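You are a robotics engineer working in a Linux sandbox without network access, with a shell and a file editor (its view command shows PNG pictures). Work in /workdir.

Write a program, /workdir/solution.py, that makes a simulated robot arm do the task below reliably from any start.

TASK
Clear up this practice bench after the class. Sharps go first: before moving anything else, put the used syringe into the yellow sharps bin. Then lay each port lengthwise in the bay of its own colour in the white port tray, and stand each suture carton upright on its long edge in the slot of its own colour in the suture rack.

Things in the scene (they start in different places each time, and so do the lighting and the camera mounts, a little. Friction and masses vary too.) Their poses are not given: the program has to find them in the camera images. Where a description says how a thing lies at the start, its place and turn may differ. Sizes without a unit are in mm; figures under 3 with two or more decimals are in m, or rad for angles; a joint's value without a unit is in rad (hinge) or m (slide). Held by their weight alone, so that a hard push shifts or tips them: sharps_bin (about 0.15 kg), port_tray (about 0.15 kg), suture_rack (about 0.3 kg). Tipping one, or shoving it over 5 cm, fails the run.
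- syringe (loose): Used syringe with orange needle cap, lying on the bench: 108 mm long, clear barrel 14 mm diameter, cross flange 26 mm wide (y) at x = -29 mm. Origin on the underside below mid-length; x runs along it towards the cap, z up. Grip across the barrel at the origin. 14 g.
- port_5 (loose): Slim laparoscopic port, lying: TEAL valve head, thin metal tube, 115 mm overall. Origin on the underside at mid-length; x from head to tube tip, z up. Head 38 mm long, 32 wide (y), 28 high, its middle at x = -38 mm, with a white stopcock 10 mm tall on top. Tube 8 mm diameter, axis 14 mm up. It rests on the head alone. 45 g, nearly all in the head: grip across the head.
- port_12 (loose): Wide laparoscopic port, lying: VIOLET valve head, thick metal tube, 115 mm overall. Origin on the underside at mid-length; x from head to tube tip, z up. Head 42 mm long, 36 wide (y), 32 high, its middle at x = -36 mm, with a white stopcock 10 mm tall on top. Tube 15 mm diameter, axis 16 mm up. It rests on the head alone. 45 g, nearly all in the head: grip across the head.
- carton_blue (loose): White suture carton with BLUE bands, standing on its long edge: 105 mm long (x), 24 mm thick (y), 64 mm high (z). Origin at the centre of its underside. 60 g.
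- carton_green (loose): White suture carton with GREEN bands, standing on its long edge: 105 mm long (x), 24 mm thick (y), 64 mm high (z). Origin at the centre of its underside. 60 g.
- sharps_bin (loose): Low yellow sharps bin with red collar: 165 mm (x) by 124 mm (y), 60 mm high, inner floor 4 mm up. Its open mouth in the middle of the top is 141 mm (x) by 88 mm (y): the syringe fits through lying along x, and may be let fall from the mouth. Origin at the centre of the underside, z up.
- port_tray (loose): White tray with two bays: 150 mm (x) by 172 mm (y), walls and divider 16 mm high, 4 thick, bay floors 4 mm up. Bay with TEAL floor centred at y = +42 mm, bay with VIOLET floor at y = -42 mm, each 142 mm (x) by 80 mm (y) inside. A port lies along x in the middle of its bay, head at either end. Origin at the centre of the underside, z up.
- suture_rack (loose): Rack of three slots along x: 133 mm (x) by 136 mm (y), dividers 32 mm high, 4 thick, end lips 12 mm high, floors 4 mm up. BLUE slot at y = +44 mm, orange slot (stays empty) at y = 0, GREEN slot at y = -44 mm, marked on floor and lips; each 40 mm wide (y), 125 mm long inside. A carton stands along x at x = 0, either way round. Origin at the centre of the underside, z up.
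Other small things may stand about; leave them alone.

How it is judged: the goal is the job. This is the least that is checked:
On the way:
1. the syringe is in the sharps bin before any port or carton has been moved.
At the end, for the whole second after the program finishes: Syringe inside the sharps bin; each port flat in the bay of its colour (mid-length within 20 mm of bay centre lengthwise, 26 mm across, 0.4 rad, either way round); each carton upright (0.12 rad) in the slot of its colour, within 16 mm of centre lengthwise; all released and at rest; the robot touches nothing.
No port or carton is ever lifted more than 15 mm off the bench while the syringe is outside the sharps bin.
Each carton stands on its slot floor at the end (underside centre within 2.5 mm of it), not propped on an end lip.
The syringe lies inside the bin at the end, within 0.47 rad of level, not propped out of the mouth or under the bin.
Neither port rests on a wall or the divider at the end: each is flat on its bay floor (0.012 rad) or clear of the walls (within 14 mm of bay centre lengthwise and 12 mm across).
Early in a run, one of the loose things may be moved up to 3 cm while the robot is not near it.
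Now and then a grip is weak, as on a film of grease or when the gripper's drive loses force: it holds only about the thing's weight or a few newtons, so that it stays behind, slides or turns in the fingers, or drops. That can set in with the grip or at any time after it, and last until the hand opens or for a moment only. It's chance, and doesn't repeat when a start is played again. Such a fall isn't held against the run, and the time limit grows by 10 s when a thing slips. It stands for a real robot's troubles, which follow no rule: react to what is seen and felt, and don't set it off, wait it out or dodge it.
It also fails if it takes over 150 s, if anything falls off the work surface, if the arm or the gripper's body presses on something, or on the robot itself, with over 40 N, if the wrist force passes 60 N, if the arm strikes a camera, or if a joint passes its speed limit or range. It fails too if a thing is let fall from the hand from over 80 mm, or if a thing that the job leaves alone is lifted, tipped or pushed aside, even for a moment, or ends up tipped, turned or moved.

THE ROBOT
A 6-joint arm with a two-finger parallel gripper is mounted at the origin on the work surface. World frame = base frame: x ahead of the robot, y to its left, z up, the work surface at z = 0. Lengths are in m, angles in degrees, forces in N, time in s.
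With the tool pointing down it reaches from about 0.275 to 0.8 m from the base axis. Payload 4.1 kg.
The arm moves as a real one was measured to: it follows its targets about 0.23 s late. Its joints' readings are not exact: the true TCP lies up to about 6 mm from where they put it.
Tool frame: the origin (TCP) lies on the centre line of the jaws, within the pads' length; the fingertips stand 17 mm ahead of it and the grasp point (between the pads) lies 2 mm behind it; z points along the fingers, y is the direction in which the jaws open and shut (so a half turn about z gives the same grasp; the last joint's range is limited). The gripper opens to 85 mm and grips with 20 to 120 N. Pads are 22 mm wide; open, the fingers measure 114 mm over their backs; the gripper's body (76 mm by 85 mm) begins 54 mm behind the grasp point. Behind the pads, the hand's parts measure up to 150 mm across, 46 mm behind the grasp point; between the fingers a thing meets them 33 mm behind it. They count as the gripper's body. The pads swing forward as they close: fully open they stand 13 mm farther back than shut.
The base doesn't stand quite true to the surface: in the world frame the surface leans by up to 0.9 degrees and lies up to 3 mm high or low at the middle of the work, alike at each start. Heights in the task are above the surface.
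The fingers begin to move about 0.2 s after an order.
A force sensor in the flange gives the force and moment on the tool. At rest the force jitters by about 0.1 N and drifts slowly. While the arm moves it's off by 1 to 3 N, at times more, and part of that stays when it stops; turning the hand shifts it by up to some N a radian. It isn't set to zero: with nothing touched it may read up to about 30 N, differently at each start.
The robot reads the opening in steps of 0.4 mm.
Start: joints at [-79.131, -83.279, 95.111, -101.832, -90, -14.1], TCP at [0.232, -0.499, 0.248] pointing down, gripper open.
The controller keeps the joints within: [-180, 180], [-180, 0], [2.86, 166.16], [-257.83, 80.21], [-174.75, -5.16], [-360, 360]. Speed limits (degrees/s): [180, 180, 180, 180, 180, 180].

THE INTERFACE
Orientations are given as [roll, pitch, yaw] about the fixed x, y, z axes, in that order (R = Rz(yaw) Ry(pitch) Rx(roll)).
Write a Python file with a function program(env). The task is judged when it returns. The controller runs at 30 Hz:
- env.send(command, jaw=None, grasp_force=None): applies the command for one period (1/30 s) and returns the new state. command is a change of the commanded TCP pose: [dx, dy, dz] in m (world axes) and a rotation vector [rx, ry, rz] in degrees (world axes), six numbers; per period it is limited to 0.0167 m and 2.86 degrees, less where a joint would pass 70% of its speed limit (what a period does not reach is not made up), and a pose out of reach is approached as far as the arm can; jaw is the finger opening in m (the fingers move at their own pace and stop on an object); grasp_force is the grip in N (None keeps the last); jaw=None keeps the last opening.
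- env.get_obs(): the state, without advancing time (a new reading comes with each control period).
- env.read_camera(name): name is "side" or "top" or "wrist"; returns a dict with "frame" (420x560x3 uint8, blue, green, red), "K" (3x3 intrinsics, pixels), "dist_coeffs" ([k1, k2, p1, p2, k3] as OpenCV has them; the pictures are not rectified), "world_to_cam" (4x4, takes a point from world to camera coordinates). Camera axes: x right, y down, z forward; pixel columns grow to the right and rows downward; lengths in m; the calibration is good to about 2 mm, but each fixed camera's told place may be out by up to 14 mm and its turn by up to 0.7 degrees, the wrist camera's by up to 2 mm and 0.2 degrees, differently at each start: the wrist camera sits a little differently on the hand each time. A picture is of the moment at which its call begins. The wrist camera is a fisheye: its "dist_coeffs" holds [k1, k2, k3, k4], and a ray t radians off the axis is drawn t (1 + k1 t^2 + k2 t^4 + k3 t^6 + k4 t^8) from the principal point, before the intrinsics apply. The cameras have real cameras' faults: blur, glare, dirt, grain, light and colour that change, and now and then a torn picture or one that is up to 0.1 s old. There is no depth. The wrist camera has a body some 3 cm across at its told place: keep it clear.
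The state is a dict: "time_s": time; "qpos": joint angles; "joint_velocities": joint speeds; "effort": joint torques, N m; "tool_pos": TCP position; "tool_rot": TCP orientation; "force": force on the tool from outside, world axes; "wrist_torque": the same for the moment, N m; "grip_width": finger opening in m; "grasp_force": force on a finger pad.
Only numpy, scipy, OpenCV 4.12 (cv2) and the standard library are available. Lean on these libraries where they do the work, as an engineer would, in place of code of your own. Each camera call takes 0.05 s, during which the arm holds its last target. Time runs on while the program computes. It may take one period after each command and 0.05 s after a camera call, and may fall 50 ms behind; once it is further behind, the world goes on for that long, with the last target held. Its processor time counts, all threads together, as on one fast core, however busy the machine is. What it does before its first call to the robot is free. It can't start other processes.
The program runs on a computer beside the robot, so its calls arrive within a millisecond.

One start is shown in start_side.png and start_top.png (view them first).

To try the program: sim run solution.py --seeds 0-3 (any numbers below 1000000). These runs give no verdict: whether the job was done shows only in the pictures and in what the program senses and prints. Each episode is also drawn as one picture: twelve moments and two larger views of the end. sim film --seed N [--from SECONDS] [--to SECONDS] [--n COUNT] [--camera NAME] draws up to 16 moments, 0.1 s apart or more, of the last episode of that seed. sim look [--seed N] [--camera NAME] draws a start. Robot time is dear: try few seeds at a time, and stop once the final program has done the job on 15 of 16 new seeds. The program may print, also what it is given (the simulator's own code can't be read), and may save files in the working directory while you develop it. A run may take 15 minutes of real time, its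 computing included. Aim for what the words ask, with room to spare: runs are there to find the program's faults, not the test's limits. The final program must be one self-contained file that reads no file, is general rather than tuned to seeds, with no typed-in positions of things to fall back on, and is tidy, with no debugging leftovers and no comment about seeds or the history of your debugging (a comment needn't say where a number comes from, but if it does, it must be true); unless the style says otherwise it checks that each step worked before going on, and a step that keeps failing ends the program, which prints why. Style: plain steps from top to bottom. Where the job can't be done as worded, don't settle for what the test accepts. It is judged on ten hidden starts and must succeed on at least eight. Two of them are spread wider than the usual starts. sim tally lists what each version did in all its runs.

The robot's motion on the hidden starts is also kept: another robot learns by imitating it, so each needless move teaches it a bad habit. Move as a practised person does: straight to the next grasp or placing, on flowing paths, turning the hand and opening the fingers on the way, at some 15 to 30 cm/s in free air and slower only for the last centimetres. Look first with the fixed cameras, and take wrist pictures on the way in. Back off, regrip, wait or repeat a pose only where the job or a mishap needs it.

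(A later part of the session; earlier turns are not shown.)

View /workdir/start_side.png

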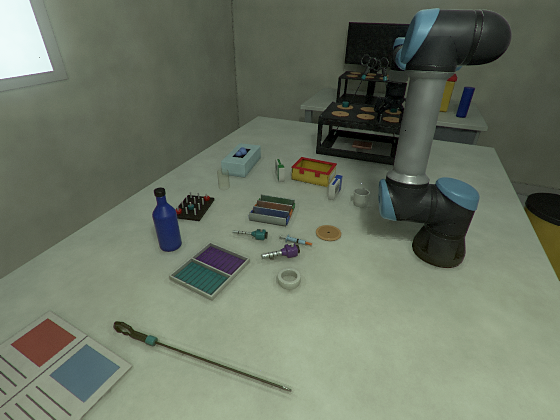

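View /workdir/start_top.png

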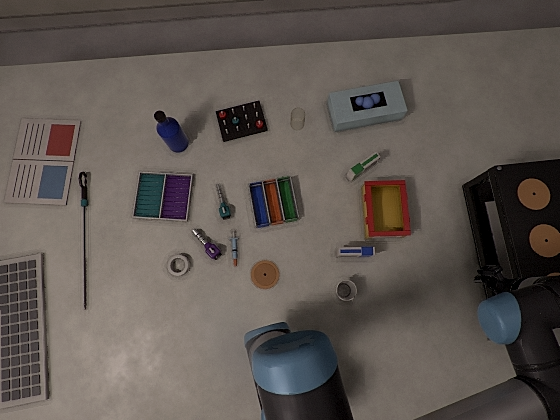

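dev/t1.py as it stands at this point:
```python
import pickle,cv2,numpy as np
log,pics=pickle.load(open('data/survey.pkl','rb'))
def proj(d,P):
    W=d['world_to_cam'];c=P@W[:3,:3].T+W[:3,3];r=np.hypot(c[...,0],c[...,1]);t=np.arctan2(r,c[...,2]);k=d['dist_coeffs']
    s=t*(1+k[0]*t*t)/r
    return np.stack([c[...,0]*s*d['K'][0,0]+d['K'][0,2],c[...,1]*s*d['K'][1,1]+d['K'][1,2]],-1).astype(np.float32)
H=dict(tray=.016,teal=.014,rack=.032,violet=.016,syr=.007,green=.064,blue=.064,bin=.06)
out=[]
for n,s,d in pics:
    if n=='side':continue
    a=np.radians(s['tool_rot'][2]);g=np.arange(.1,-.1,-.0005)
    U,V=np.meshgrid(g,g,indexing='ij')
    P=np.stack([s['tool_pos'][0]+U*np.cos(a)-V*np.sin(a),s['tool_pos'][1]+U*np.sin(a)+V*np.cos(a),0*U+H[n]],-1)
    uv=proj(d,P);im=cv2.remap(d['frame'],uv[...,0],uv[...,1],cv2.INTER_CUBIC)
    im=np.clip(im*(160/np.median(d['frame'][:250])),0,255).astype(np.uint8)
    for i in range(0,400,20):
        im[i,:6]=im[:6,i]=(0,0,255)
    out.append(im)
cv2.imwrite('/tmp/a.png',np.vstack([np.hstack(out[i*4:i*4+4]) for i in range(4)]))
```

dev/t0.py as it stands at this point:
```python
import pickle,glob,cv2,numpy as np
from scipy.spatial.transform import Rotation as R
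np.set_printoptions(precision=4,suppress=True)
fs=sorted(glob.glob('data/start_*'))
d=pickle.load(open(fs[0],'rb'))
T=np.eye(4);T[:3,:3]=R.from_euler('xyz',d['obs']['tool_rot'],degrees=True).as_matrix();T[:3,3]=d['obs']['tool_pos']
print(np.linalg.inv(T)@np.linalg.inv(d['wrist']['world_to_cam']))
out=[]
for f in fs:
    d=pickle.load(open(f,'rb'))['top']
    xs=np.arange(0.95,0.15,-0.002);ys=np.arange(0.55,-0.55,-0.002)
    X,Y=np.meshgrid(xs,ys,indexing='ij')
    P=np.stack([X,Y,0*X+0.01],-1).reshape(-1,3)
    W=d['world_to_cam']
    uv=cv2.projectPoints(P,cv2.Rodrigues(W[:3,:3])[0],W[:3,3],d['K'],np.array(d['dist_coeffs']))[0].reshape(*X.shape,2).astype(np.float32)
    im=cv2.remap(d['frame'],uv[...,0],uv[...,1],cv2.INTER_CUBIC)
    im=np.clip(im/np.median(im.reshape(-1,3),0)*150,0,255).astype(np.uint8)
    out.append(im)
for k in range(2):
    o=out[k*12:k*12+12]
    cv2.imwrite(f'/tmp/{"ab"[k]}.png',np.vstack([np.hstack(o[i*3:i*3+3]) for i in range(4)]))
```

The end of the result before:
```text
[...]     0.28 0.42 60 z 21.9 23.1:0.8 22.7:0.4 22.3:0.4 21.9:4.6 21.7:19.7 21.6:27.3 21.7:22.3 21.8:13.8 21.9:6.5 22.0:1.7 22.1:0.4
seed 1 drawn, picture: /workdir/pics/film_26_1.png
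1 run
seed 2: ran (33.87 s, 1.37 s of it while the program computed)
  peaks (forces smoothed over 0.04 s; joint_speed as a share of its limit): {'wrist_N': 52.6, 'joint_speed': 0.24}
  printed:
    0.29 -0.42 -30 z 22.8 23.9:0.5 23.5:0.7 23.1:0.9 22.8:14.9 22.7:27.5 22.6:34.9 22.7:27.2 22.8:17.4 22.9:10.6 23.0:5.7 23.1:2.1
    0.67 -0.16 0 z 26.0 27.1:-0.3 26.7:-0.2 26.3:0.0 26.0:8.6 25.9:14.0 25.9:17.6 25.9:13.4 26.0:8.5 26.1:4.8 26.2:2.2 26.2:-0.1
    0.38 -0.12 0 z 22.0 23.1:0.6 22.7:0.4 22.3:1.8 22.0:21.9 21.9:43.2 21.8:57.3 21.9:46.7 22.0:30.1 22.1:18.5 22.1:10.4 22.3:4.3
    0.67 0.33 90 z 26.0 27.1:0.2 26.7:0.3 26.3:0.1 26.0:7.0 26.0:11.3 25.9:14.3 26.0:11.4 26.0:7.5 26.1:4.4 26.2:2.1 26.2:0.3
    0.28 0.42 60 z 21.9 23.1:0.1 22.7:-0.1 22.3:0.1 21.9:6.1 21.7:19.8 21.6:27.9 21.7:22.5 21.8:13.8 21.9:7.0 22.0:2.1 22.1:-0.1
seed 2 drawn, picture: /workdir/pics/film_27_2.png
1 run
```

```bash
cd /workdir/dev; cat > t2.py <<'E'
import numpy as np,pickle,glob,cv2
P=np.array([(.29,-.42,23.05),(.72,-.2,27.1),(.67,-.16,26.25),(.38,-.12,22.3),(.67,.33,26.2),(.28,.42,22.0)])
for A in (np.c_[np.ones(6),P[:,:2]],np.c_[np.ones(6),P[:,:2],P[:,0]**2+P[:,1]**2]):
    c=np.linalg.lstsq(A,P[:,2]-17,rcond=None)[0];print(c,A@c-P[:,2]+17)
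log,pics=pickle.load(open('data/survey.pkl','rb'))
exec(open('t1.py').read().split('H=dict')[0].split('\n',2)[2])
H=dict(teal=.014,violet=.016,syr=.007,blue=.064,rack=.004,green=0.064)
C=dict(teal=(-.02,-.02),violet=(0,-.011),syr=(.012,-.035),blue=(.02,-.005),rack=(0,-.02))
out=[]
for k in (2,6,8,12,4):
    n,s,d=[p for p in pics if p[0]!='side'][k]
    a=np.radians(s['tool_rot'][2]);g=np.arange(.075,-.075,-.0002);hh=.03 if n!='rack' else .075
    U,V=np.meshgrid(g+C[n][0],np.arange(hh,-hh,-.0002)+C[n][1],indexing='ij');x,y=s['tool_pos'][:2]
    Q=np.stack([x+U*np.cos(a)-V*np.sin(a),y+U*np.sin(a)+V*np.cos(a),0*U+H[n]+1e-3*c@[1,x,y,x*x+y*y]],-1)
    uv=proj(d,Q);im=cv2.remap(d['frame'],uv[...,0],uv[...,1],cv2.INTER_CUBIC)
    im=np.clip(im*(160/np.median(d['frame'][:250].reshape(-1,3),0)),0,255).astype(np.uint8)
    for i in range(0,750,50): im[i,:10]=(0,0,255)
    out.append(im)
im=np.hstack(out);cv2.imwrite('/tmp/a.png',im)
E
python3 t2.py
```

View /tmp/a.png

```text
[ 2.11251512 10.67177846 -0.68570728] [-0.55467207 -0.16666293  0.12231986  0.95007581 -0.16367671 -0.18738396]
[ 2.18635338  4.6391471  -1.19597891  7.7881712 ] [ 0.01283578  0.01464987 -0.06857421  0.02950833  0.04415079 -0.03257056]
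```

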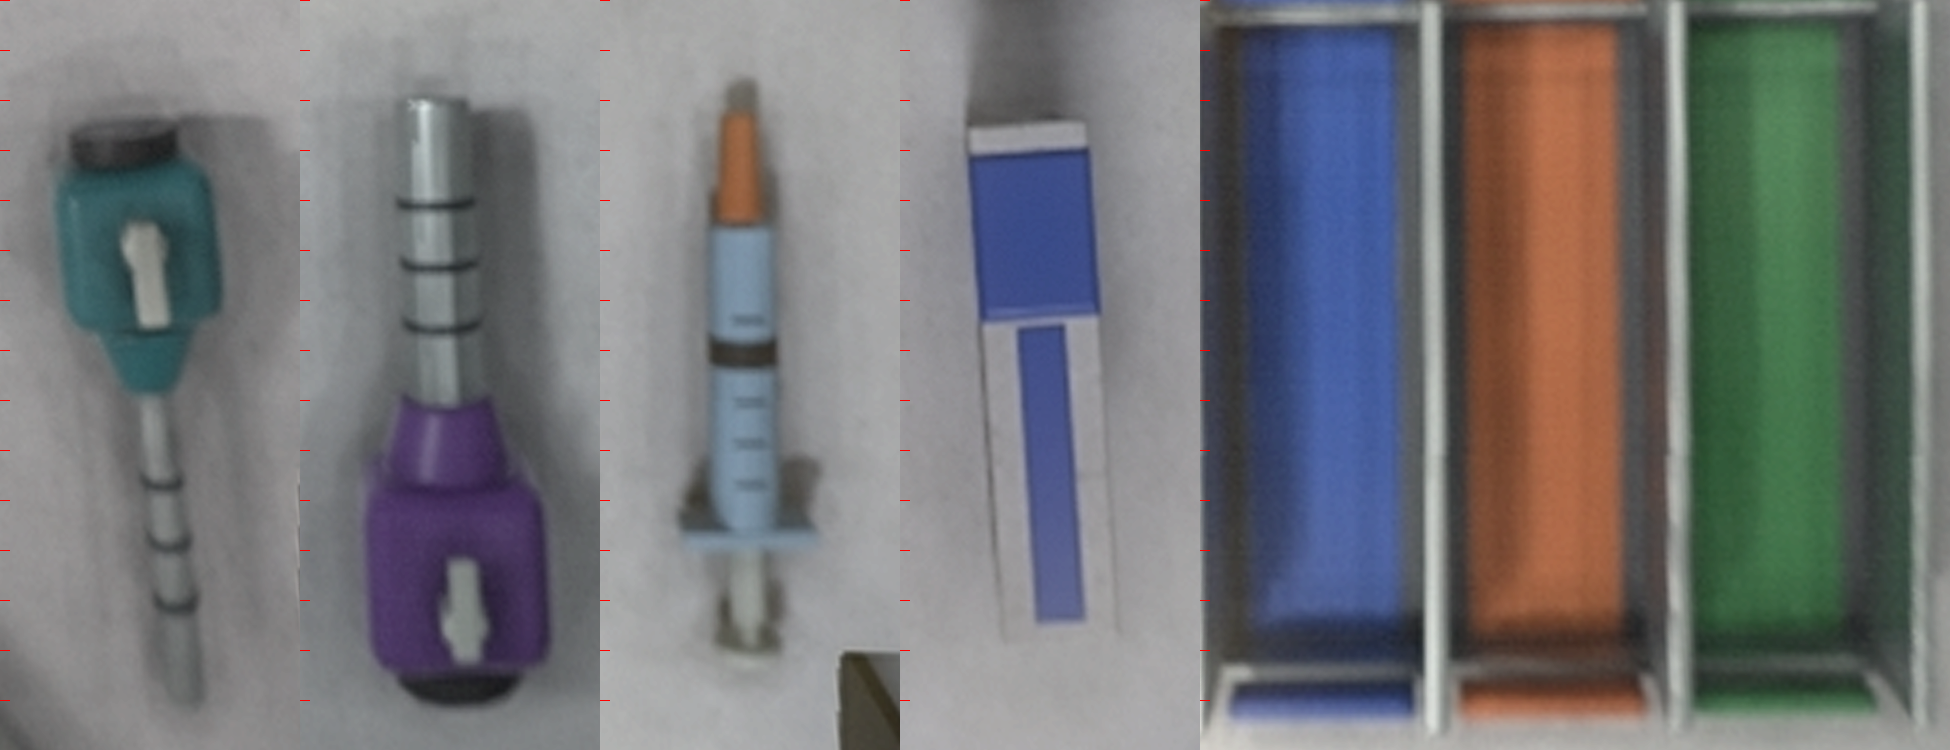

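```bash
cd /workdir/dev; cat > vis.py <<'E'
import itertools
from collections import namedtuple

import cv2
import numpy as np
from scipy.spatial.transform import Rotation

MM = 0.001


def pose(position=(0, 0, 0), angles=(0, 0, 0)):
    """4x4 pose from a position and roll, pitch, yaw in degrees."""
    matrix = np.eye(4)
    matrix[:3, :3] = Rotation.from_euler("xyz", angles, degrees=True).as_matrix()
    matrix[:3, 3] = position
    return matrix


def apply(matrix, points):
    return np.asarray(points) @ matrix[:3, :3].T + matrix[:3, 3]


def turned(matrix, degrees, pivot):
    """The pose turned about the vertical through a world point."""
    return pose(pivot, (0, 0, degrees)) @ pose(-np.asarray(pivot)) @ matrix


def bench_z(x, y):
    """Bench height in the arm's own readings, from a touch calibration."""
    return (2.2 + 4.6 * x - 1.2 * y + 7.8 * (x * x + y * y)) * MM


BENCH = (128, 128, 128)
WHITE, STEEL, GREY, BLACK = (150, 150, 150), (118, 118, 115), (70, 70, 70), (35, 35, 35)
TEAL, VIOLET = (78, 80, 32), (90, 34, 68)
BLUE, GREEN = (120, 58, 42), (56, 96, 46)
ORANGE, RED, YELLOW = (48, 80, 145), (42, 42, 145), (40, 105, 118)
CLEAR = (150, 134, 108)

Part = namedtuple("Part", "colour points facing", defaults=[None])


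def box(colour, xs, ys, zs, facing=None):
    return Part(colour, np.array(list(itertools.product(xs, ys, zs))) * MM, facing)


def rod(colour, xs, diameters, z):
    turn = np.arange(8) * np.pi / 4
    rings = [np.c_[np.full(8, x), d / 2 * np.cos(turn), z + d / 2 * np.sin(turn)]
             for x, d in zip(xs, np.broadcast_to(diameters, 2))]
    return Part(colour, np.vstack(rings) * MM)


def about(middle, size):
    return middle - size / 2, middle + size / 2


UP = (0, 0, 1)


def syringe_parts():
    return [rod(ORANGE, (33, 54), (9, 6), 7), rod(CLEAR, (9, 33), 14, 7), rod(BLACK, (4, 9), 14, 7),
            rod(CLEAR, (-28, 4), 14, 7), box(CLEAR, (-31, -28), (-13, 13), (2, 12)),
            rod(WHITE, (-51, -31), 6, 7), rod(STEEL, (-54, -51), 14, 7)]


def port_parts(colour, front, width, height, tube):
    axis, middle = height / 2, (front - 52) / 2
    head = np.vstack([box(colour, (-52, front), about(0, width - 8), (0, height)).points,
                      box(colour, (-49, front - 3), about(0, width), (4, height - 4)).points])
    parts = [Part(colour, head), rod(BLACK, (-57.5, -52), height - 7, axis),
             rod(colour, (front, front + 13), (tube + 10, tube + 3), axis),
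             box(WHITE, about(middle - 1, 19), (-3, 3), (height + 6, height + 10))]
    ends = (front + 13, 12.5, 14.5, 25, 27, 37, 39, 57.5)
    shades = itertools.cycle((STEEL, BLACK))
    return parts + [rod(next(shades), xs, tube, axis) for xs in itertools.pairwise(ends)]


def carton_parts(colour):
    ys, zs = (-12, 12), (0, 64)
    return [box(WHITE, (-52.5, 12.6), ys, zs), box(colour, (12.6, 46), ys, zs), box(WHITE, (46, 52.5), ys, zs),
            box(colour, (-48, 11), (-4.8, 4.8), [64], UP),
            box(GREY, (-42, 4), [12], (16, 48), (0, 1, 0)), box(GREY, (-42, 4), [-12], (16, 48), (0, -1, 0))]


def bin_parts():
    return ([box(YELLOW, about(0, 165), about(0, 124), (0, 60))]
            + [box(RED, about(x, 12), about(0, 124), [60], UP) for x in (-76.5, 76.5)]
            + [box(RED, about(0, 165), about(y, 18), [60], UP) for y in (-53, 53)])


def tray_parts():
    walls = ([(about(x, 4), about(0, 172)) for x in (-73, 73)]
             + [(about(0, 150), about(y, 4)) for y in (-84, 0, 84)])
    return ([box(colour, about(0, 142), about(y, 80), [4]) for colour, y in ((TEAL, 42), (VIOLET, -42))]
            + [box(GREY, xs, ys, (4, 16)) for xs, ys in walls]
            + [box(WHITE, xs, ys, [16], UP) for xs, ys in walls])


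def rack_parts():
    parts = []
    for colour, y in ((BLUE, 44), (ORANGE, 0), (GREEN, -44)):
        parts.append(box(colour, about(0, 125), about(y, 34), [4]))
        parts += [box(colour, about(x, 4), about(y, 36), (0, 12)) for x in (-64.5, 64.5)]
        parts += [box(GREY, about(x, 4), about(y, 40), [12], UP) for x in (-64.5, 64.5)]
    for y in (-66, -22, 22, 66):
        parts.append(box(GREY, about(0, 133), about(y, 4), (4, 32)))
        parts.append(box(WHITE, about(0, 133), about(y, 4), [32], UP))
    return parts


class Thing:
    def __init__(self, name, parts, mark_colour, mark, mark_size):
        self.name, self.parts = name, parts
        self.mark_colour, self.mark, self.mark_size = mark_colour, np.array(mark) * MM, mark_size * MM
        self.bounds = np.array([(p.points.min(0), p.points.max(0)) for p in parts])
        self.low, self.high = self.bounds[:, 0].min(0), self.bounds[:, 1].max(0)
        self.points = np.vstack([p.points for p in parts])
        self.cell = 2.5 * MM if self.high[1] > 0.05 else 1.5 * MM
        self.pose = None

    def covers(self, point, margin=0.0):
        local = apply(np.linalg.inv(self.pose), point)[:2]
        return bool(np.all((local > self.low[:2] - margin) & (local < self.high[:2] + margin)))


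def hand_outline(opening):
    """Rows of (tool z, inner y, outer y, half x) along one half of the hand, from the fingertip back."""
    half = opening / 2 / MM
    tip = 17 - 57.5 + np.sqrt(57.5 ** 2 - (half - 6) ** 2)
    return np.array([(tip, half, half + 14.5, 11), (tip - 15, half, half + 14.5, 11),
                     (tip - 36, half, half + 27, 14), (tip - 48, half / 2, half + 33, 20),
                     (-55, 0, 70, 20), (-56, 0, 70, 38), (-80, 0, 68, 38)]) * MM


TO_FEATURES = np.array([[0, -0.9, 0.9], [0.8, -0.4, -0.4], [0.13, 0.13, 0.13]], np.float32) / 128


class View:
    def __init__(self, shot, fisheye=False, hidden=()):
        self.K, self.dist = np.array(shot["K"]), np.array(shot["dist_coeffs"], float)
        self.to_camera = np.array(shot["world_to_cam"])
        self.centre = np.linalg.inv(self.to_camera)[:3, 3]
        self.lens = cv2.fisheye if fisheye else cv2
        frame = shot["frame"]
        seen = np.ones(frame.shape[:2], np.uint8)
        for points in hidden:
            cv2.fillConvexPoly(seen, cv2.convexHull(self.pixels(points).astype(np.int32)), 0)
        seen = cv2.erode(seen, np.ones((11, 11)))
        sample = frame[::8, ::8][seen[::8, ::8] > 0].astype(np.float32) + 1
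        tint = np.ptp(sample, axis=1) / sample.max(1)
        bench = np.median(sample[tint <= np.quantile(tint, 0.6)], axis=0)
        self.picture = cv2.merge([frame, seen * 255])
        self.to_features = TO_FEATURES * (128 / bench)

    def pixels(self, points):
        local = apply(self.to_camera, points)[None]
        return self.lens.projectPoints(local, np.zeros(3), np.zeros(3), self.K, self.dist)[0].reshape(-1, 2)

    def sample(self, grid, size):
        """Colour features and visibility on a plane; `grid` takes (column, row, 1) to the world."""
        rays = self.to_camera[:3, :3] @ grid
        rays[:, 2] += self.to_camera[:3, 3]
        maps = self.lens.initUndistortRectifyMap(self.K, self.dist, np.eye(3), np.linalg.inv(rays),
                                                 tuple(size), cv2.CV_32FC1)
        flat = cv2.remap(self.picture, *maps, cv2.INTER_LINEAR)
        seen = flat[..., 3] == 255
        features = cv2.transform(flat[..., :3].astype(np.float32), self.to_features)
        features[~seen] = TO_FEATURES @ BENCH
        return cv2.GaussianBlur(features, (5, 5), 0.8), seen


class Patch:
    """A level window round a thing, in which picture and model are compared."""
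    FINE = 3

    def __init__(self, view, thing, at, margin=0.007):
        self.view, self.thing = view, thing
        self.origin = apply(at, thing.mark)
        along = at[:3, 0] if abs(at[2, 0]) < 0.9 else at[:3, 2]
        along = along[:2] / np.linalg.norm(along[:2])
        self.axes = np.array([along, (-along[1], along[0])]).T * thing.cell
        outline = self.cells(apply(at, thing.points))
        corner = outline.min(0) - margin / thing.cell
        self.size = np.ceil(outline.max(0) + margin / thing.cell - corner).astype(int) + 1
        self.origin[:2] += self.axes @ corner
        self.blur = np.hypot(0.8, 0.9 * np.linalg.norm(view.centre - self.origin) / view.K[0, 0] / thing.cell)

    def cells(self, points):
        rays = points - self.view.centre
        hits = self.view.centre[:2] + rays[:, :2] * (self.origin[2] - self.view.centre[2]) / rays[:, 2:]
        return (hits - self.origin[:2]) @ self.axes / self.thing.cell ** 2

    def observed(self, border=0):
        grid = np.c_[np.vstack([self.axes, (0, 0)]), self.origin]
        grid[:2, 2] -= self.axes @ (border, border)
        return self.view.sample(grid, self.size + 2 * border)

    def drawn(self, at, backdrop=BENCH):
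        thing = self.thing
        eye = apply(np.linalg.inv(at), self.view.centre)
        distance = np.linalg.norm(eye - np.clip(eye, thing.bounds[:, 0], thing.bounds[:, 1]), axis=1)
        canvas = np.empty((*(self.size[::-1] * self.FINE), 3), np.uint8)
        cv2.rectangle(canvas, (0, 0), self.size * self.FINE, backdrop, -1)
        corners = ((self.cells(apply(at, thing.points)) * self.FINE + 1) * 16).astype(np.int32)
        corners = np.split(corners, np.cumsum([len(part.points) for part in thing.parts]))
        for i in np.lexsort((-distance, [part.facing is not None for part in thing.parts])):
            part = thing.parts[i]
            if part.facing is None or (eye - part.points[0]) @ part.facing > 0:
                cv2.fillConvexPoly(canvas, cv2.convexHull(corners[i]), part.colour, shift=4)
        small = cv2.resize(canvas, self.size, interpolation=cv2.INTER_AREA).astype(np.float32)
        return cv2.GaussianBlur(cv2.transform(small, TO_FEATURES), (0, 0), self.blur)


Fit = namedtuple("Fit", "score pose")
NO_FIT = Fit(0.0, None)


def search(view, thing, guesses, reach, backdrop=BENCH):
    """The best of the guessed poses, each slid up to `reach` along the bench."""
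    best, border = NO_FIT, int(reach / thing.cell)
    for guess in guesses:
        patch = Patch(view, thing, guess)
        scores = cv2.matchTemplate(patch.observed(border)[0], patch.drawn(guess, backdrop), cv2.TM_CCOEFF_NORMED)
        _, score, _, cell = cv2.minMaxLoc(scores)
        if score > best.score:
            best = Fit(score, pose((*patch.axes @ (np.array(cell) - border), 0)) @ guess)
    return best


def refine(view, thing, at, nudges=None, backdrop=BENCH, rounds=3):
    """Gauss-Newton fit of the drawn model to the picture; the score is their correlation."""
    patch = Patch(view, thing, at)
    picture, seen = patch.observed()
    if seen.mean() < 0.35:
        return NO_FIT
    if nudges is None:
        nudges = np.eye(6)[[0, 1, 5]]
    nudges = nudges * np.repeat([thing.cell, 1.5], 3)
    middle = apply(at, (thing.low + thing.high) / 2)

    def moved(start, twist):
        turn = np.eye(4)
        turn[:3, :3] = Rotation.from_rotvec(twist[3:], degrees=True).as_matrix()
        turn[:3, 3] = middle + twist[:3] - turn[:3, :3] @ middle
        return turn @ start

    def centred(image):
        values = image[seen]
        return (values - values.mean(0)).ravel()

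    picture = centred(picture)
    slopes = np.array([centred(patch.drawn(moved(at, n), backdrop) - patch.drawn(moved(at, -n), backdrop)) / 2
                       for n in nudges]).T
    for _ in range(rounds):
        model = centred(patch.drawn(at, backdrop))
        gain = max(picture @ model / (model @ model), 0.05)
        error = picture / gain - model
        weighted = slopes.T / (1 + (error / 0.15) ** 2)
        step = np.linalg.solve(weighted @ slopes + 0.05 * np.eye(len(nudges)), weighted @ error)
        at = moved(at, np.clip(step, -2, 2) @ nudges)
    model = centred(patch.drawn(at, backdrop))
    return Fit(float(picture @ model / np.sqrt((picture @ picture) * (model @ model))), at)


def colour_spots(view, thing, height, others, count):
    """Places on the bench, clear of the other things, that look most like the thing's colour mark."""
    cell = 0.004
    grid = np.array([[cell, 0, 0.2], [0, cell, -0.68], [0, 0, height]])
    features = view.sample(grid, (160, 340))[0]
    colour = features[..., :2] / np.maximum(features[..., 2:], 0.15)
    colour -= cv2.blur(colour, (61, 61)) * 0.5
    wanted = (TO_FEATURES @ thing.mark_colour)[:2]
    wanted /= np.linalg.norm(wanted)
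    likeness = np.maximum(colour @ wanted - np.abs(colour @ (-wanted[1], wanted[0])), 0)
    spread = thing.mark_size / cell / 3
    likeness = cv2.GaussianBlur(likeness, (0, 0), spread) - cv2.GaussianBlur(likeness, (0, 0), 2.5 * spread)
    rows, columns = np.nonzero((likeness == cv2.dilate(likeness, np.ones((9, 9)))) & (likeness > 0))
    spots = (grid @ (columns[i], rows[i], 1) for i in np.argsort(-likeness[rows, columns]))
    return list(itertools.islice((s for s in spots if not any(o.covers(s) for o in others)), count))


def find(view, thing, others, count=4):
    fits = []
    for spot in colour_spots(view, thing, thing.mark[2] + 0.006, others, count):
        start = pose(spot - thing.mark)
        start[2, 3] = bench_z(*spot[:2])
        fits.append(search(view, thing, [turned(start, a, spot) for a in range(0, 360, 15)], 0.012))
        if fits[-1].score > 0.78: break
    fits.sort(key=lambda f: -f.score)
    return [refine(view, thing, f.pose) for f in fits[:2]]


def make():
    return [Thing("bin", bin_parts(), YELLOW, (0, 0, 50), 80), Thing("tray", tray_parts(), VIOLET, (0, -42, 8), 80),
            Thing("rack", rack_parts(), GREEN, (0, -44, 12), 50),
            Thing("blue", carton_parts(BLUE), BLUE, (29, 0, 64), 24), Thing("green", carton_parts(GREEN), GREEN, (29, 0, 64), 24),
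            Thing("violet", port_parts(VIOLET, -16, 36, 32, 15), VIOLET, (-32, 0, 20), 30),
            Thing("teal", port_parts(TEAL, -19, 32, 28, 8), TEAL, (-34, 0, 18), 28),
            Thing("syringe", syringe_parts(), ORANGE, (43, 0, 7), 10)]
E
cat > t3.py <<'E'
import pickle,glob,time,sys
cv2=__import__('cv2');cv2.setNumThreads(1)
from vis import *
out=[];res=[]
for f in sorted(glob.glob('data/start_*')):
    d=pickle.load(open(f,'rb'));row=[];PP={}
    for cam in ('top','side'):
        t=time.process_time();v=View(d[cam]);T=make();done=[];s=''
        for th in T:
            fits=sorted(find(v,th,done),key=lambda f:-f.score);th.pose=fits[0].pose;done.append(th)
            s+=f' {th.name[:3]} {fits[0].score:.2f}/{fits[1].score if len(fits)>1 else 0:.2f}'
            if cam=='side': s+=f'({np.linalg.norm(th.pose[:2,3]-PP[th.name][:2,3])*1e3:3.0f})'
            else:
                PP[th.name]=th.pose;s+='     '
                p=Patch(v,th,th.pose);im=np.vstack([p.observed()[0],p.drawn(th.pose)])@np.linalg.inv(TO_FEATURES).T
                row.append(cv2.resize(np.clip(im*1.3,0,255).astype(np.uint8),(160,130)))
        print(len(out),cam[0],s,f'{time.process_time()-t:.2f}s')
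    out.append(np.hstack(row));res.append(PP)
pickle.dump(res,open('data/poses.pkl','wb'))
cv2.imwrite('/tmp/a.png',np.vstack(out[:12]))
E
OMP_NUM_THREADS=1 python3 t3.py
```

View /tmp/a.png

```text
0 t  bin 0.70/0.08      tra 0.93/0.00      rac 0.94/0.00      blu 0.85/0.00      gre 0.86/0.00      vio 0.77/0.64      tea 0.79/0.00      syr 0.80/0.52      4.13s
0 s  bin 0.41/0.11( 31) tra 0.92/0.00(  7) rac 0.47/0.16( 36) blu 0.83/0.62(  8) gre 0.70/0.39(  6) vio 0.85/0.00( 59) tea 0.81/0.00(  2) syr 0.82/0.00( 11) 5.49s
1 t  bin 0.65/0.16      tra 0.95/0.00      rac 0.86/0.00      blu 0.92/0.00      gre 0.86/0.00      vio 0.85/0.00      tea 0.71/0.56      syr 0.75/0.53      4.07s
1 s  bin 0.52/0.33( 34) tra 0.96/0.00( 27) rac 0.61/0.26( 38) blu 0.86/0.00( 49) gre 0.91/0.52( 37) vio 0.84/0.00( 45) tea 0.85/0.00(261) syr 0.88/0.00( 28) 4.92s
2 t  bin 0.88/0.09      tra 0.84/0.37      rac 0.90/0.24      blu 0.87/0.00      gre 0.87/0.00      vio 0.71/0.35      tea 0.79/0.00      syr 0.75/0.51      5.11s
2 s  bin 0.70/0.17( 22) tra 0.95/0.00( 18) rac 0.49/0.45( 22) blu 0.93/0.68( 28) gre 0.91/0.00( 32) vio 0.76/0.38( 18) tea 0.80/0.62( 23) syr 0.89/0.00( 20) 5.99s
3 t  bin 0.58/0.05      tra 0.94/0.00      rac 0.93/0.00      blu 0.87/0.00      gre 0.86/0.00      vio 0.79/0.00      tea 0.84/0.00      syr 0.80/0.53      3.37s
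3 s  bin 0.43/0.27( 11) tra 0.90/0.00( 13) rac 0.39/0.31( 32) blu 0.83/0.00( 18) gre 0.63/0.38( 41) vio 0.63/0.58( 89) tea 0.74/0.52( 26) syr 0.77/0.57( 20) 7.15s
4 t  bin 0.68/0.16      tra 0.94/0.00      rac 0.89/0.00      blu 0.86/0.48      gre 0.82/0.00      vio 0.77/0.53      tea 0.68/0.54      syr 0.75/0.54      5.38s
4 s  bin 0.85/0.19( 15) tra 0.89/0.00(  2) rac 0.42/0.35( 39) blu 0.56/0.48(  5) gre 0.87/0.00(  5) vio 0.77/0.00(  7) tea 0.59/0.55(677) syr 0.55/0.51(288) 6.25s
5 t  bin 0.89/0.11      tra 0.94/0.00      rac 0.88/0.30      blu 0.87/0.00      gre 0.91/0.00      vio 0.75/0.43      tea 0.72/0.56      syr 0.84/0.49      4.92s
5 s  bin 0.51/0.39( 11) tra 0.94/0.00( 17) rac 0.83/0.71( 12) blu 0.95/0.00(  8) gre 0.85/0.00( 13) vio 0.85/0.00( 15) tea 0.86/0.00( 66) syr 0.86/0.54( 14) 4.64s
6 t  bin 0.91/0.84      tra 0.94/0.00      rac 0.93/0.00      blu 0.88/0.00      gre 0.91/0.00      vio 0.82/0.00      tea 0.84/0.00      syr 0.83/0.54      2.64s
6 s  bin 0.59/0.40(  5) tra 0.93/0.00(  9) rac 0.58/0.42( 15) blu 0.74/0.68( 11) gre 0.67/0.57(  8) vio 0.80/0.00( 20) tea 0.79/0.00( 53) syr 0.57/0.54( 96) 6.44s
7 t  bin 0.67/0.08      tra 0.93/0.00      rac 0.89/0.00      blu 0.84/0.00      gre 0.80/0.00      vio 0.74/0.51      tea 0.75/0.58      syr 0.68/0.52      4.75s
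7 s  bin 0.52/0.36(  7) tra 0.93/0.00( 17) rac 0.57/0.32( 22) blu 0.75/0.50( 16) gre 0.69/0.44( 18) vio 0.60/0.34( 69) tea 0.74/0.55( 26) syr 0.56/0.54(413) 8.55s
8 t  bin 0.55/0.07      tra 0.94/0.00      rac 0.87/0.00      blu 0.91/0.00      gre 0.92/0.00      vio 0.87/0.00      tea 0.85/0.00      syr 0.83/0.00      2.72s
8 s  bin 0.56/0.33( 25) tra 0.90/0.00( 11) rac 0.64/0.62( 16) blu 0.75/0.62( 10) gre 0.75/0.63( 53) vio 0.77/0.33( 69) tea 0.82/0.00( 66) syr 0.78/0.49( 11) 7.39s
9 t  bin 0.89/0.00      tra 0.95/0.00      rac 0.92/0.00      blu 0.84/0.00      gre 0.80/0.33      vio 0.80/0.00      tea 0.88/0.00      syr 0.51/0.49      3.80s
9 s  bin 0.50/0.41( 59) tra 0.94/0.00( 41) rac 0.55/0.42( 32) blu 0.86/0.00( 39) gre 0.79/0.00( 91) vio 0.84/0.00( 51) tea 0.83/0.00( 28) syr 0.89/0.00(460) 4.55s
10 t  bin 0.87/0.66      tra 0.96/0.00      rac 0.93/0.00      blu 0.92/0.00      gre 0.89/0.00      vio 0.84/0.00      tea 0.83/0.00      syr 0.87/0.45      3.60s
10 s  bin 0.74/0.30( 34) tra 0.83/0.25( 26) rac 0.54/0.51( 10) blu 0.91/0.00( 39) gre 0.80/0.00( 24) vio 0.84/0.00( 33) tea 0.86/0.00( 41) syr 0.87/0.00( 28) 5.89s
11 t  bin 0.78/0.11      tra 0.87/0.00      rac 0.89/0.00      blu 0.93/0.00      gre 0.84/0.00      vio 0.78/0.33      tea 0.76/0.65      syr 0.89/0.43      5.45s
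11 s  bin 0.79/0.31( 25) tra 0.92/0.00( 33) rac 0.66/0.29( 44) blu 0.86/0.00( 32) gre 0.84/0.00( 30) vio 0.78/0.49( 29) tea 0.81/0.00( 39) syr 0.78/0.59( 32) 6.31s
12 t  bin 0.54/0.07      tra 0.93/0.00      rac 0.94/0.00      blu 0.88/0.00      gre 0.76/0.46      vio 0.77/0.26      tea 0.77/0.56      syr 0.81/0.47      6.74s
12 s  bin 0.58/0.35(  8) tra 0.89/0.00(  5) rac 0.52/0.34( 20) blu 0.66/0.58( 11) gre 0.58/0.48( 12) vio 0.77/0.34(  4) tea 0.79/0.00(  5) syr 0.68/0.53(  7) 9.56s
13 t  bin 0.94/0.00      tra 0.89/0.00      rac 0.92/0.00      blu 0.91/0.00      gre 0.88/0.00      vio 0.79/0.00      tea 0.75/0.68      syr 0.53/0.50      3.49s
13 s  bin 0.51/0.35( 19) tra 0.95/0.00( 27) rac 0.52/0.39( 25) blu 0.91/0.00( 17) gre 0.91/0.00( 19) vio 0.80/0.00( 60) tea 0.83/0.00( 29) syr 0.58/0.53(198) 4.89s
14 t  bin 0.90/0.00      tra 0.91/0.00      rac 0.92/0.00      blu 0.84/0.00      gre 0.86/0.53      vio 0.77/0.46      tea 0.81/0.00      syr 0.77/0.51      4.09s
14 s  bin 0.83/0.29( 11) tra 0.93/0.00( 13) rac 0.44/0.25( 37) blu 0.77/0.50( 11) gre 0.65/0.46( 45) vio 0.71/0.36( 26) tea 0.80/0.00( 13) syr 0.74/0.58( 12) 7.26s
15 t  bin 0.57/0.16      tra 0.91/0.00      rac 0.90/0.00      blu 0.83/0.00      gre 0.86/0.35      vio 0.70/0.58      tea 0.77/0.64      syr 0.65/0.55      5.40s
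15 s  bin 0.37/0.24( 22) tra 0.89/0.00( 21) rac 0.47/0.47( 14) blu 0.74/0.52( 18) gre 0.63/0.54( 14) vio 0.63/0.40( 57) tea 0.72/0.52( 20) syr 0.62/0.50( 21) 7.93s
16 t  bin 0.79/0.13      tra 0.95/0.00      rac 0.91/0.00      blu 0.85/0.00      gre 0.86/0.48      vio 0.71/0.36      tea 0.79/0.56      syr 0.84/0.47      4.82s
16 s  bin 0.56/0.32( 26) tra 0.92/0.00( 17) rac 0.51/0.39(547) blu 0.59/0.57( 21) gre 0.63/0.49( 19) vio 0.65/0.50( 44) tea 0.56/0.53(748) syr 0.69/0.52( 20) 8.48s
17 t  bin 0.65/0.14      tra 0.96/0.00      rac 0.90/0.00      blu 0.78/0.62      gre 0.93/0.00      vio 0.78/0.31      tea 0.79/0.00      syr 0.54/0.51      4.83s
17 s  bin 0.52/0.26( 29) tra 0.81/0.00( 30) rac 0.52/0.51( 25) blu 0.90/0.00( 20) gre 0.85/0.00( 29) vio 0.78/0.42( 40) tea 0.79/0.54( 81) syr 0.86/0.56(311) 6.53s
18 t  bin 0.61/0.14      tra 0.93/0.00      rac 0.94/0.00      blu 0.94/0.00      gre 0.92/0.00      vio 0.84/0.00      tea 0.86/0.00      syr 0.82/0.00      2.75s
18 s  bin 0.45/0.26( 14) tra 0.91/0.00( 32) rac 0.58/0.54(  6) blu 0.87/0.00( 35) gre 0.83/0.00( 25) vio 0.76/0.43( 37) tea 0.84/0.00( 31) syr 0.85/0.00( 22) 5.00s
19 t  bin 0.90/0.00      tra 0.85/0.33      rac 0.90/0.00      blu 0.83/0.00      gre 0.77/0.36      vio 0.73/0.28      tea 0.84/0.57      syr 0.51/0.50      5.23s
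19 s  bin 0.84/0.22(  5) tra 0.89/0.00(  4) rac 0.46/0.25( 36) blu 0.68/0.53(  7) gre 0.70/0.38(  7) vio 0.79/0.45( 59) tea 0.77/0.64(  7) syr 0.64/0.57(701) 8.13s
20 t  bin 0.89/0.08      tra 0.91/0.00      rac 0.88/0.28      blu 0.94/0.00      gre 0.82/0.40      vio 0.86/0.00      tea 0.77/0.55      syr 0.86/0.00      4.38s
20 s  bin 0.64/0.32( 13) tra 0.89/0.00( 20) rac 0.64/0.43(  4) blu 0.74/0.64( 17) gre 0.51/0.43(616) vio 0.63/0.39( 36) tea 0.81/0.00( 64) syr 0.77/0.51( 15) 7.57s
21 t  bin 0.77/0.09      tra 0.78/0.38      rac 0.92/0.00      blu 0.77/0.43      gre 0.79/0.47      vio 0.71/0.51      tea 0.79/0.57      syr 0.73/0.50      6.97s
21 s  bin 0.76/0.29( 43) tra 0.93/0.00( 37) rac 0.77/0.41( 26) blu 0.82/0.00( 48) gre 0.78/0.60( 31) vio 0.76/0.29( 57) tea 0.78/0.66( 30) syr 0.62/0.54( 33) 7.48s
22 t  bin 0.92/0.00      tra 0.94/0.00      rac 0.89/0.00      blu 0.75/0.47      gre 0.82/0.00      vio 0.75/0.44      tea 0.79/0.00      syr 0.74/0.48      4.19s
22 s  bin 0.51/0.36( 13) tra 0.93/0.00( 24) rac 0.82/0.41(  9) blu 0.81/0.53( 12) gre 0.80/0.48( 10) vio 0.72/0.25( 18) tea 0.78/0.63( 15) syr 0.89/0.00( 22) 7.36s
23 t  bin 0.61/0.16      tra 0.95/0.00      rac 0.92/0.26      blu 0.78/0.53      gre 0.81/0.00      vio 0.80/0.00      tea 0.65/0.55      syr 0.70/0.51      5.12s
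23 s  bin 0.76/0.24( 31) tra 0.84/0.00( 18) rac 0.34/0.29( 25) blu 0.59/0.58( 78) gre 0.61/0.31( 24) vio 0.73/0.54( 69) tea 0.78/0.59( 51) syr 0.56/0.48(312) 8.34s
```

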